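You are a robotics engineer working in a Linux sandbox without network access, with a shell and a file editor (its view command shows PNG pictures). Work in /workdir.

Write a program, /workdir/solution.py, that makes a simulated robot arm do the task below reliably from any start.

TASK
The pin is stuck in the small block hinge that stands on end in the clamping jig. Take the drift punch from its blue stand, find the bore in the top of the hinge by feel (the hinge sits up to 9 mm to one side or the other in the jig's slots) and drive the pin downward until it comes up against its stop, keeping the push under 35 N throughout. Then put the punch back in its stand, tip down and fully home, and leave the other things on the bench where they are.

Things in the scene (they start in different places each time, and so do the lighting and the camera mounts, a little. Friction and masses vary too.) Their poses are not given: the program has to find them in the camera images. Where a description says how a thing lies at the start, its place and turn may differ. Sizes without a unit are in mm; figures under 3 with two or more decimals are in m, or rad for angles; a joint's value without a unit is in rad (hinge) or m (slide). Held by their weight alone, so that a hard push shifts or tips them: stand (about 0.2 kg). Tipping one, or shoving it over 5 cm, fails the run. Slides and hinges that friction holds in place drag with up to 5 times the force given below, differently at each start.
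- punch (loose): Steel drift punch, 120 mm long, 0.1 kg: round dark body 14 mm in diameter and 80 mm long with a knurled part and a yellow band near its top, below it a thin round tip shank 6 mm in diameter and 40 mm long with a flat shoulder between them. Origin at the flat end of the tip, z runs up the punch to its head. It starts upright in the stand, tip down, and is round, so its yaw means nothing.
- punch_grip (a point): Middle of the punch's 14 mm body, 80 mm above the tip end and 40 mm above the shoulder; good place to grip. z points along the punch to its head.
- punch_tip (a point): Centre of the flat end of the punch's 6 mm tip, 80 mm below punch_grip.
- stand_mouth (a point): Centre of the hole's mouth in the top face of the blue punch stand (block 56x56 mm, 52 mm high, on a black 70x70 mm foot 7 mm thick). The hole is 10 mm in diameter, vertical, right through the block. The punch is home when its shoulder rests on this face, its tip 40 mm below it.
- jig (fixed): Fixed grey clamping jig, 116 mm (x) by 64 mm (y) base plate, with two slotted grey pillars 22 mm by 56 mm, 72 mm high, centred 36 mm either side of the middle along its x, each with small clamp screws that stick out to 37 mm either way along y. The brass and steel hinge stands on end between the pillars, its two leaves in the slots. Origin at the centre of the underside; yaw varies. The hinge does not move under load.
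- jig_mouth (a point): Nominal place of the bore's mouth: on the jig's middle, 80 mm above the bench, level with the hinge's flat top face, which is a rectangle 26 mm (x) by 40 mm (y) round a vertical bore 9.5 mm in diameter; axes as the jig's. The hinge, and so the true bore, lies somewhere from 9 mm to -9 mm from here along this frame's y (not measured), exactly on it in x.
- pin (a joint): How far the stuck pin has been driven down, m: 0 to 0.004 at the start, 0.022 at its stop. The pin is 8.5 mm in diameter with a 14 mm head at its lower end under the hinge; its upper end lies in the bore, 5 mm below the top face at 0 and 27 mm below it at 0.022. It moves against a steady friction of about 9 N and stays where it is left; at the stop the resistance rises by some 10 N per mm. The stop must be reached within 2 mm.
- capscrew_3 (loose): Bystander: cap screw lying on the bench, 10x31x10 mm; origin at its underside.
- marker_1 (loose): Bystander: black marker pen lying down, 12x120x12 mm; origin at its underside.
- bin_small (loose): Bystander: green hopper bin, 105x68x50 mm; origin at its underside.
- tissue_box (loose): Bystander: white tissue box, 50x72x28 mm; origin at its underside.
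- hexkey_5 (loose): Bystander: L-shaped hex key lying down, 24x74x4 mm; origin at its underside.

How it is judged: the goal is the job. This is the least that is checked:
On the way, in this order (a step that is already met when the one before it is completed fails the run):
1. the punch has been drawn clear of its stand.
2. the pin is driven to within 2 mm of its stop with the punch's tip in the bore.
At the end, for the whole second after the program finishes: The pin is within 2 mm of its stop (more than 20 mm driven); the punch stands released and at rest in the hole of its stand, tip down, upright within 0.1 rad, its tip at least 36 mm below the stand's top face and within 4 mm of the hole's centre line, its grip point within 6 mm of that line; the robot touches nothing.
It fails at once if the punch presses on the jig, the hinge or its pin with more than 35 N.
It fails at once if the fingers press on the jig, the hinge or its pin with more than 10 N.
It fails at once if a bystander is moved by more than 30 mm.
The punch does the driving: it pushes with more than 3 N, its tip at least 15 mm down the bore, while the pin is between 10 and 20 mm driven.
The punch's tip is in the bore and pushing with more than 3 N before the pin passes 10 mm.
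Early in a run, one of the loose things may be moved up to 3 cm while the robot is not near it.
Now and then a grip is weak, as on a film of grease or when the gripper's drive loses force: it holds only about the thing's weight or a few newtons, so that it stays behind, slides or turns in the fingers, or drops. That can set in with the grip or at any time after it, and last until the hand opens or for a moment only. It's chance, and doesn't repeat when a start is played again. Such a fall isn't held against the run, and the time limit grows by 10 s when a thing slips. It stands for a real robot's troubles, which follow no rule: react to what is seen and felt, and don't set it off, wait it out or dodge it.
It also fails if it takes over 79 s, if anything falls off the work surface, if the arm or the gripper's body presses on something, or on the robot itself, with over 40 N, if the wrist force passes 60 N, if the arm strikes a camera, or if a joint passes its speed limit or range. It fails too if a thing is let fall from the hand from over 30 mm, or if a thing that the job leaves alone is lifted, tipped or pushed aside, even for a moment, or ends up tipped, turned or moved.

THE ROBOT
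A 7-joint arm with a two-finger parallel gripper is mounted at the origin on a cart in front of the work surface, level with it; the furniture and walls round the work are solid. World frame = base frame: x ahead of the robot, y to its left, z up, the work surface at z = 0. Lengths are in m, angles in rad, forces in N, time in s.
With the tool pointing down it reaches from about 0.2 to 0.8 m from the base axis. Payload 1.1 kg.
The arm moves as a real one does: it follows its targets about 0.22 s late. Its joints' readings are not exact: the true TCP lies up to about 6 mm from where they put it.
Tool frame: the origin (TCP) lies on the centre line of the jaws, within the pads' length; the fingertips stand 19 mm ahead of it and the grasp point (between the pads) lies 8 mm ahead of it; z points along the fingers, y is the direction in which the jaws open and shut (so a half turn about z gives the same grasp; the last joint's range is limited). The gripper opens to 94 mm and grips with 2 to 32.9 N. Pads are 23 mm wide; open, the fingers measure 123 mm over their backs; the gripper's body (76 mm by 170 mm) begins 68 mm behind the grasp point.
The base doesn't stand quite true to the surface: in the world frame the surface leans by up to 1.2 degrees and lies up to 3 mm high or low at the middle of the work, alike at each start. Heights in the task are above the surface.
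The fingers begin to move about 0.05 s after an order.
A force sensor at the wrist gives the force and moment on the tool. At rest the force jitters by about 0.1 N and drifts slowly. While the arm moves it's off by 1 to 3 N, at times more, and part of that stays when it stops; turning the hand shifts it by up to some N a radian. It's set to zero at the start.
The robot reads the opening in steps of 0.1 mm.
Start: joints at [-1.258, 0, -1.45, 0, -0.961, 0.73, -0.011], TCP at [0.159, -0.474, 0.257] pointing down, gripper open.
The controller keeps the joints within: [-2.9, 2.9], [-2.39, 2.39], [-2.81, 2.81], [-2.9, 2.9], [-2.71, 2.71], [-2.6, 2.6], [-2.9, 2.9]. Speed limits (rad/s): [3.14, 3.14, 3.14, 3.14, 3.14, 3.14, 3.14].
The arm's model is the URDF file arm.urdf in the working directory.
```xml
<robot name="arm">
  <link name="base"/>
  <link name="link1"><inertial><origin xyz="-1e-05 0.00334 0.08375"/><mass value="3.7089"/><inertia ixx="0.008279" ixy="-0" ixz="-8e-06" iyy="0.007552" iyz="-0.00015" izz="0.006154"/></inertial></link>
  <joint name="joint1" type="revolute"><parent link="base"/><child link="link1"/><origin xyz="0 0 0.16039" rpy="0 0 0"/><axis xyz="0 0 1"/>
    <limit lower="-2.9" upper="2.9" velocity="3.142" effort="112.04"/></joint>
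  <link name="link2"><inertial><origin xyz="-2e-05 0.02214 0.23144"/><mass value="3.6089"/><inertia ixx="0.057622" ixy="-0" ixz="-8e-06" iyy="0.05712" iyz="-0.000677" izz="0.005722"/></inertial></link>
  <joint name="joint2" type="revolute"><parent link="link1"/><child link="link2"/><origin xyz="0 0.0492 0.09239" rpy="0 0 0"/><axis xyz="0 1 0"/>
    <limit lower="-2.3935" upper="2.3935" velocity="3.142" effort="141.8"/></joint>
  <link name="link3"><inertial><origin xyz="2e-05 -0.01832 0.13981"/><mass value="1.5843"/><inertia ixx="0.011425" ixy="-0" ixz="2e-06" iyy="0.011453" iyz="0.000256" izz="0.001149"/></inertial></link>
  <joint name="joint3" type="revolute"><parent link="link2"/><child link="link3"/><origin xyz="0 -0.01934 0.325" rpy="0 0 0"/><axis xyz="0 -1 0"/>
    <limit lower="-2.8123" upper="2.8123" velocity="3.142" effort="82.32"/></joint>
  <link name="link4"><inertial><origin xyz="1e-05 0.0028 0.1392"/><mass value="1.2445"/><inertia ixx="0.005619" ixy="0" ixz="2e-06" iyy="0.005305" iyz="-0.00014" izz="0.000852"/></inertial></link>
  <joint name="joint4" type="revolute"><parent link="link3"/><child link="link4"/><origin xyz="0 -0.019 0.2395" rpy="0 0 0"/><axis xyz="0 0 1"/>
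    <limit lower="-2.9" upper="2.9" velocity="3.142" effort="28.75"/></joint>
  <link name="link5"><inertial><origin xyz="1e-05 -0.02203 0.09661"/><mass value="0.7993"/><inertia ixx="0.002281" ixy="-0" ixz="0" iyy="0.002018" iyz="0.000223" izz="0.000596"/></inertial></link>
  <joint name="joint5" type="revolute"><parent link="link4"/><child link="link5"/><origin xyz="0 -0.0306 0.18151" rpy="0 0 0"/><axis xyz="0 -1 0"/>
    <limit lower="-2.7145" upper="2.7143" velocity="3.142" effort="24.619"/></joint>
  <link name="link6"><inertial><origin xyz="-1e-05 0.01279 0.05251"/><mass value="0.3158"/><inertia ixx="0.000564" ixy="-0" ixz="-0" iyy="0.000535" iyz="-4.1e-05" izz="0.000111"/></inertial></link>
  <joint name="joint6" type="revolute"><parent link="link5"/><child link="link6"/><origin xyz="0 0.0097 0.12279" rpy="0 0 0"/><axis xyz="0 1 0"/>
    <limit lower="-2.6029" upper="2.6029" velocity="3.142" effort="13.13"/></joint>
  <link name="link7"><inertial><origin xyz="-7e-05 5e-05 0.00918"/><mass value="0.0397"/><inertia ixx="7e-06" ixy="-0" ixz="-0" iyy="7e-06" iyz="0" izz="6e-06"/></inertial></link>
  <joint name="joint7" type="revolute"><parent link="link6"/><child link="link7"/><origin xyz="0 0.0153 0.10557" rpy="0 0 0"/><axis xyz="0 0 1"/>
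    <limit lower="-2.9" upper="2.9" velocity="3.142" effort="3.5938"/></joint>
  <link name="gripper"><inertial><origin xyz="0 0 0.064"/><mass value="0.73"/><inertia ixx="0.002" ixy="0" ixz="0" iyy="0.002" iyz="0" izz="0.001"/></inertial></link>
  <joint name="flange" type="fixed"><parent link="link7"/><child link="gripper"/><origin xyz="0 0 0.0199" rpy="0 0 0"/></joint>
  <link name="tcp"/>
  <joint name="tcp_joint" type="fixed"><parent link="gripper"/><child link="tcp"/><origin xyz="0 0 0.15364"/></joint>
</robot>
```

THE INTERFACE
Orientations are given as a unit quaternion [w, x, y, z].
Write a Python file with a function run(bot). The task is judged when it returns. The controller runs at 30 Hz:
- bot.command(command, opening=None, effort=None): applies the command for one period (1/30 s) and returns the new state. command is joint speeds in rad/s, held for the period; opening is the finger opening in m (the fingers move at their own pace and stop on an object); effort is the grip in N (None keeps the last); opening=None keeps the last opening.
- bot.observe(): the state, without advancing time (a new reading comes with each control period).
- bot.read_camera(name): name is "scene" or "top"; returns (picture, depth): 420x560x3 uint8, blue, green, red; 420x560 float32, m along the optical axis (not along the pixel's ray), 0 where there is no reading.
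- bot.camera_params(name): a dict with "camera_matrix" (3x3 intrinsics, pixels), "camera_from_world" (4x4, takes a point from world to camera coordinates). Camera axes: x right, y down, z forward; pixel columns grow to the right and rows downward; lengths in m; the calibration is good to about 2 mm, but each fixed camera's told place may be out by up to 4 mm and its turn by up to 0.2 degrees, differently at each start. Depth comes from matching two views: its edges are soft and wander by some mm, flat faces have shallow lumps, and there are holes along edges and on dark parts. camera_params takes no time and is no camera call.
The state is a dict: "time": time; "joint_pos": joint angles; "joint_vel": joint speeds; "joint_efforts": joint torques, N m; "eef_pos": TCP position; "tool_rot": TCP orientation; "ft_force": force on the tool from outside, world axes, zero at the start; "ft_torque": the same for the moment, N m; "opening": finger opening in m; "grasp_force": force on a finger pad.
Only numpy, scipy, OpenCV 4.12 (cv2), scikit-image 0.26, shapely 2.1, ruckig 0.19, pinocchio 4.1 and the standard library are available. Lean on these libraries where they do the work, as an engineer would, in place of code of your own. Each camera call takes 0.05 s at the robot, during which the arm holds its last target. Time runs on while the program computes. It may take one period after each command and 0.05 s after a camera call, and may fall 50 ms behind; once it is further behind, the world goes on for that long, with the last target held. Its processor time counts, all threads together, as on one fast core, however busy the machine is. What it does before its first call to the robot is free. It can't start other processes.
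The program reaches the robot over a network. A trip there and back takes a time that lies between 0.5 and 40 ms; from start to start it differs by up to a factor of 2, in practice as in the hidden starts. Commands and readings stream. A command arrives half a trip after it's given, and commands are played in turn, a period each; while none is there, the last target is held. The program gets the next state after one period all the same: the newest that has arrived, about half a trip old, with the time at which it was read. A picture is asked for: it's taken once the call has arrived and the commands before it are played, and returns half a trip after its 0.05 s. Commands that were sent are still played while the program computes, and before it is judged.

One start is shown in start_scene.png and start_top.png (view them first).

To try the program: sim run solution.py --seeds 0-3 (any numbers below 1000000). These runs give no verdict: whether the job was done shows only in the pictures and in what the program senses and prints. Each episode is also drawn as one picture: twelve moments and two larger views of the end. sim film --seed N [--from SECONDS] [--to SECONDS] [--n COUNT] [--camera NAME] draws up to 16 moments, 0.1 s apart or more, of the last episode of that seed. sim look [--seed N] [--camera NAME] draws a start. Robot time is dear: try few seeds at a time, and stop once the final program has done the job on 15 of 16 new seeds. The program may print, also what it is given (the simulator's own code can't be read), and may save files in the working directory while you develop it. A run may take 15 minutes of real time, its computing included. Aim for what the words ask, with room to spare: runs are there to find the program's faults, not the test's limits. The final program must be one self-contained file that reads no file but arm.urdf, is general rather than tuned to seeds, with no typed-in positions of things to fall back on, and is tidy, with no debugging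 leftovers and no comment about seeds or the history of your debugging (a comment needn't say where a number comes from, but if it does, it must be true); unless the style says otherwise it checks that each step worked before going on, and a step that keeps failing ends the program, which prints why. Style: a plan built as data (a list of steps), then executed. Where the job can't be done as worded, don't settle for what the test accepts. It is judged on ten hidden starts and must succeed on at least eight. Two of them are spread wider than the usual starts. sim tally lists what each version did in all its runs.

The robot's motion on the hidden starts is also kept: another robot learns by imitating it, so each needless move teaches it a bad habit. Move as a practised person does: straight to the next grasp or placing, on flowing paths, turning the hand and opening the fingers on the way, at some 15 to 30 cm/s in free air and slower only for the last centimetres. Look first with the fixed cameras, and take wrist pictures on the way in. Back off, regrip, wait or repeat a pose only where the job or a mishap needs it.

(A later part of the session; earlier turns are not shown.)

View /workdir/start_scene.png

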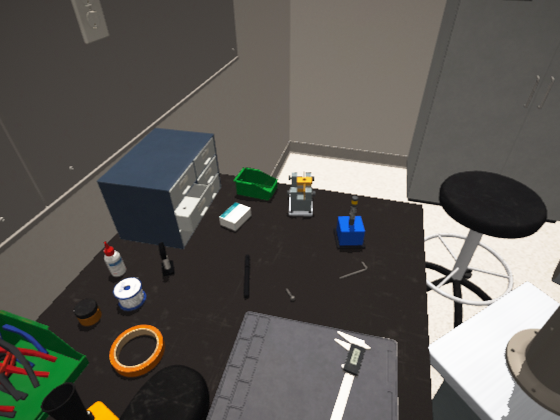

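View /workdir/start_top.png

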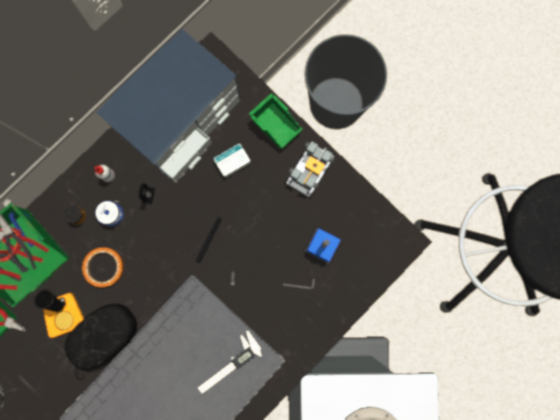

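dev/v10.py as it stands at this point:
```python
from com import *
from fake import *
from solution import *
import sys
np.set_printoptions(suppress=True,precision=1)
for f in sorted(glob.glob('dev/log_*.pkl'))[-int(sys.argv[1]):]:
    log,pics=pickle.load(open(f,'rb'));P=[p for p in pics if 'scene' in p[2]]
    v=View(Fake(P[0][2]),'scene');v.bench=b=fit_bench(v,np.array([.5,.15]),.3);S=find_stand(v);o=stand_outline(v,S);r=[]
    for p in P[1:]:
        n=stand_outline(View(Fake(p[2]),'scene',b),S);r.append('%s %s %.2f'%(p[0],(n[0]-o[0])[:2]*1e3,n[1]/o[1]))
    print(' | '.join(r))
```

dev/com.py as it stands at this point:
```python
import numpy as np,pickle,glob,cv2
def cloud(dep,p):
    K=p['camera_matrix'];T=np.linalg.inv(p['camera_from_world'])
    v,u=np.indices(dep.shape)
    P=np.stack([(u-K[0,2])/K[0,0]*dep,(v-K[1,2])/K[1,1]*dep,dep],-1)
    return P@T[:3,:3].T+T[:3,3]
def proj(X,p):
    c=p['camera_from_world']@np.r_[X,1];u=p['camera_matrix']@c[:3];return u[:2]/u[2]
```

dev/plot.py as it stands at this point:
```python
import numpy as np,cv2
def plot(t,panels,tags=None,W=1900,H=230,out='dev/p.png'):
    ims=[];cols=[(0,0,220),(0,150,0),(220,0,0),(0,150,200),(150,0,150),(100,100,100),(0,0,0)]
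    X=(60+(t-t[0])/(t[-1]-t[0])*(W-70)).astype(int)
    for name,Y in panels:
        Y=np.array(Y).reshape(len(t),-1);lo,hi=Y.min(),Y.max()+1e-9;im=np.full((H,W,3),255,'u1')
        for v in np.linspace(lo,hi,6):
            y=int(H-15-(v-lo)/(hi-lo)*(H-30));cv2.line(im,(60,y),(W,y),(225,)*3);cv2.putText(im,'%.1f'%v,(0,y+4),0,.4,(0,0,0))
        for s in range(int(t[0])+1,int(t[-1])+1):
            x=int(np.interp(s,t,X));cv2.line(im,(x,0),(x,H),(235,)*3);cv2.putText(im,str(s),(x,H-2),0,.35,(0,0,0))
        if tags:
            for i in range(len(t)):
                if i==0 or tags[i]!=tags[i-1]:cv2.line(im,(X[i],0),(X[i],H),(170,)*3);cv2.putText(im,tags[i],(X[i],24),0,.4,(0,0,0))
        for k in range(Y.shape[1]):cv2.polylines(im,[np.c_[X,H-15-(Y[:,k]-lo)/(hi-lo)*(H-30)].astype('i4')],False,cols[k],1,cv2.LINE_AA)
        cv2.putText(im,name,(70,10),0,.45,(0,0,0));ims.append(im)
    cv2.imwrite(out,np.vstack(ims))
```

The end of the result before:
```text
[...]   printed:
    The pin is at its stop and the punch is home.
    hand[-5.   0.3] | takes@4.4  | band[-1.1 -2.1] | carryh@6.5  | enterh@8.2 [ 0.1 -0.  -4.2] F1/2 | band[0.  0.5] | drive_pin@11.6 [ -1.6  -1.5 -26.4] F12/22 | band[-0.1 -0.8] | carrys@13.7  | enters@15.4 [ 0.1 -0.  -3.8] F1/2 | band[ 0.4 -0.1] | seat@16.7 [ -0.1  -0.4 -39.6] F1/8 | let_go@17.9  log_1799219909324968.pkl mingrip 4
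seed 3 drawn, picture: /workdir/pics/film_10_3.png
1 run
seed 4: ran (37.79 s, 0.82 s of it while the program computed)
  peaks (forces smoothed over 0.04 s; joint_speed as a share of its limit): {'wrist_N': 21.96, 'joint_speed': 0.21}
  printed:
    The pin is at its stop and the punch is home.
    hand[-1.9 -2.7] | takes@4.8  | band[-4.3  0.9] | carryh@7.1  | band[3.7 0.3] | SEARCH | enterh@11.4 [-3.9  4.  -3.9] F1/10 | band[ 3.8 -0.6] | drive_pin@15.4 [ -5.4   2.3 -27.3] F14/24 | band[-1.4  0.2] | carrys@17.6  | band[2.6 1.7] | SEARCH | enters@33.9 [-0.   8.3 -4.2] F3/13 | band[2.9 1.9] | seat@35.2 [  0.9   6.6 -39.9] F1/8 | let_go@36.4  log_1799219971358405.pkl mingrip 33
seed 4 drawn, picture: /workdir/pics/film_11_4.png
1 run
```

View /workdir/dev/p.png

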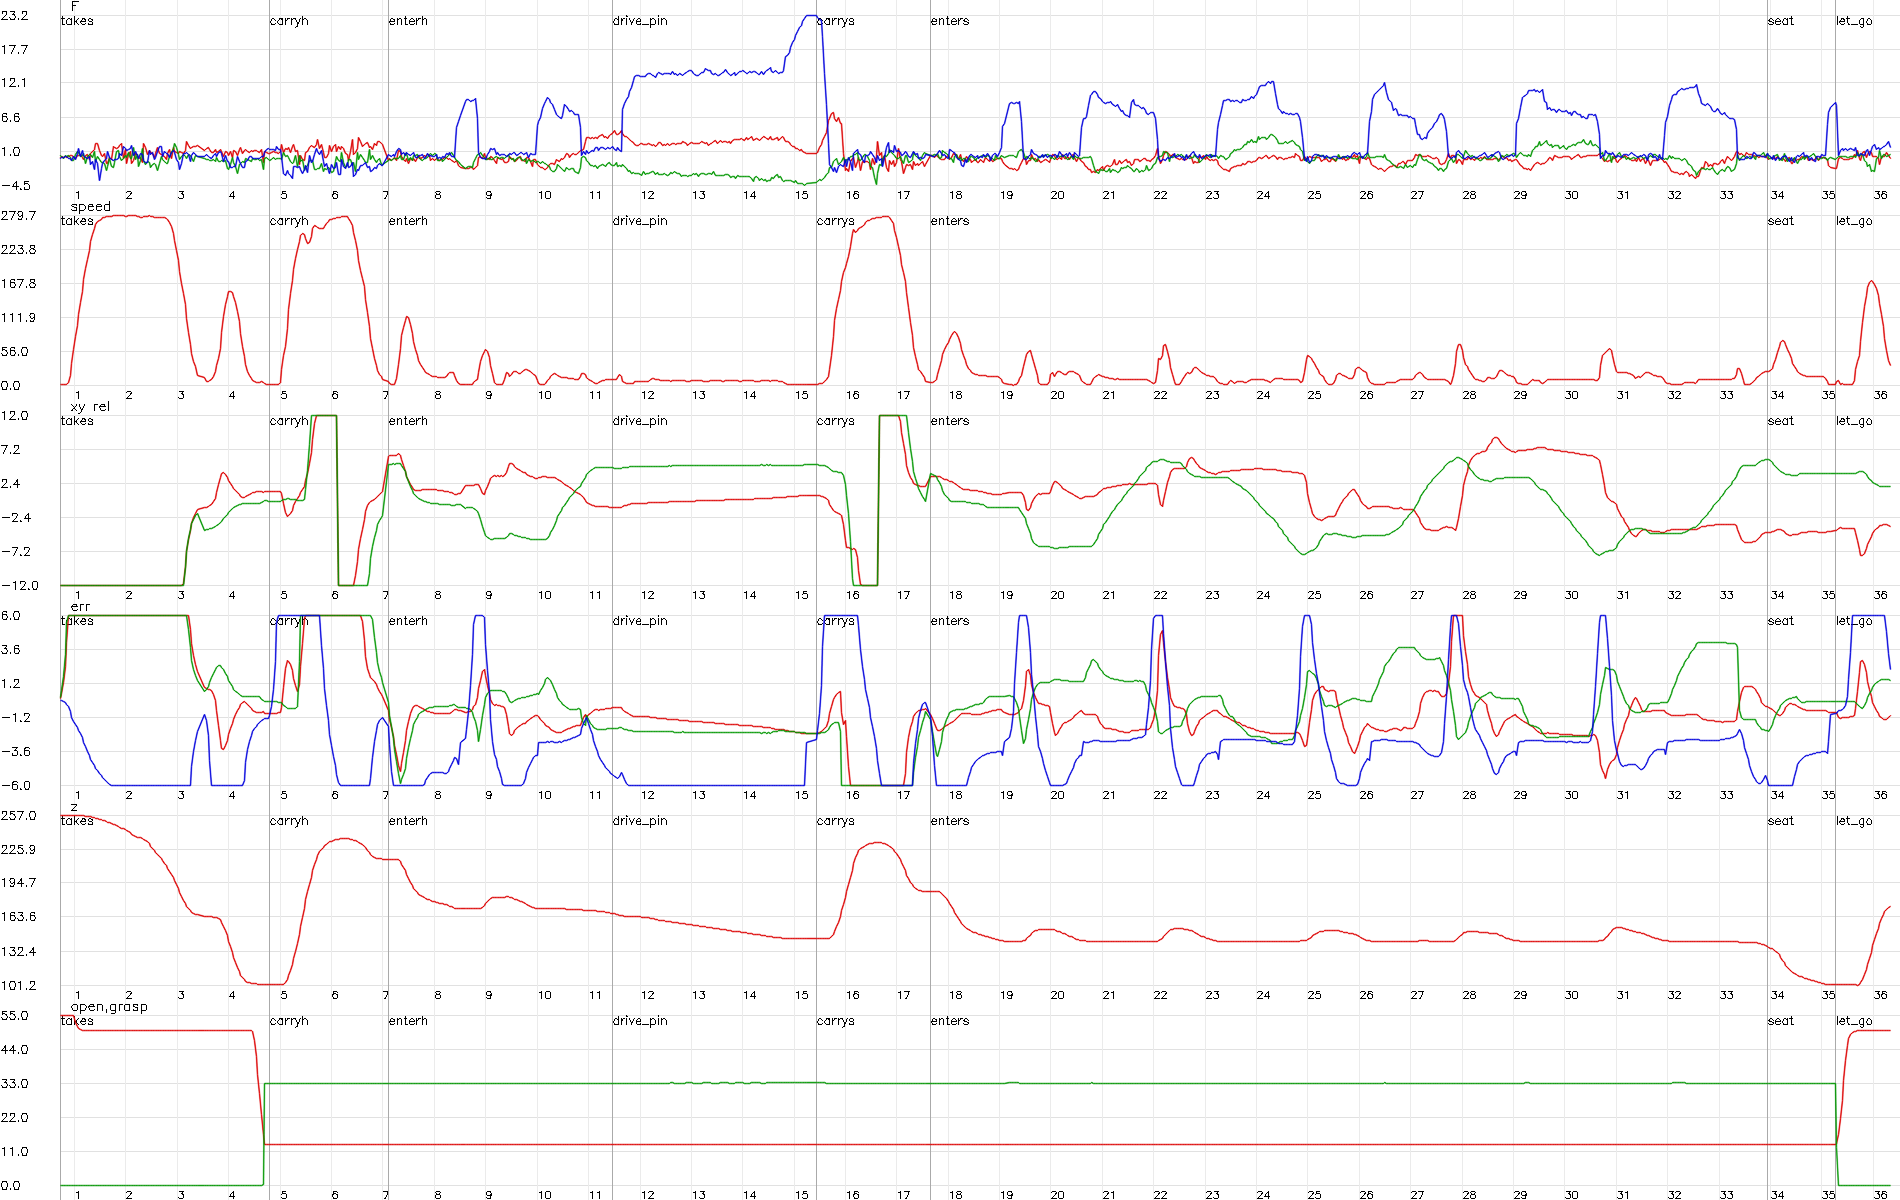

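```bash
cd /workdir; python dev/v10.py 2; cat > dev/v11.py <<'E'
from com import *
from plot import plot
import sys,pinocchio as pin
from scipy.spatial.transform import Rotation as Ro
m=pin.buildModelFromUrdf('arm.urdf');d=m.createData()
f=sys.argv[1] if sys.argv[1]!='-' else sorted(glob.glob('dev/log_*.pkl'))[-1]
log,pics=pickle.load(open(f,'rb'));a,b=float(sys.argv[2]),float(sys.argv[3]);w=sys.argv[4]
w_=[l['time'] for l in log if l['grasp_force']<20 and l['opening']<.015];print('weak',w_[:2],w_[-2:],len(w_))
log=[l for l in log if a<l['time']<b];g=lambda k:np.array([l[k] for l in log]);t=g('time')
tip=g('eef_pos')+Ro.from_quat(g('tool_rot'),scalar_first=True).apply([0,0,.088]);M=np.array([l['mouth'][w] for l in log]);r=(tip-M)*1e3
o=M[0]*[1,1,0];o/=np.linalg.norm(o)
T=g('joint_efforts')-np.array([pin.computeGeneralizedGravity(m,d,q).copy() for q in g('joint_pos')])
plot(t,[('tip radial,tang',np.c_[r@o,r@np.cross([0,0,1],o)].clip(-8,8)),('tip z',r[:,2].clip(-45,30)),('F',g('ft_force')-g('f0')),('tau 1 2 3 5 6',T[:,[0,1,2,4,5]]),('vel',g('joint_vel')[:,[0,1,2,4,5]].clip(-.1,.1)*100),('grip',np.c_[g('grasp_force'),g('opening').clip(0,.02)*1e3])],list(g('tag')),H=190,out=sys.argv[5])
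E
python dev/v11.py dev/log_1799219909324968.pkl 3.3 8.5 stand dev/a.png;python dev/v11.py - 17.5 35.5 stand dev/p.png
```

View /workdir/dev/a.png

View /workdir/dev/p.png

```text
takes [-1.1  0.9] 0.99 | carryh [-1.2  0.2] 0.99 | drive_pin [-1.2  0.4] 0.99 | carrys [-1.4  0.6] 0.99 | seat [-2.2  1.6] 0.97 | let_go [-1.4  0.6] 0.99
takes [-0.5  0.8] 0.98 | carryh [-0.4 -0.1] 1.00 | enterh [-0.4 -0.1] 1.00 | drive_pin [-0.4 -0.1] 1.00 | carrys [-0.7  0.2] 1.00 | enters [-0.6  0. ] 1.00 | seat [-5.4  2.5] 0.97 | let_go [-3.6  0.5] 1.02
weak [4.55, 4.5833] [4.7167, 16.7667] 7
weak [35.2833] [35.2833] 1
```

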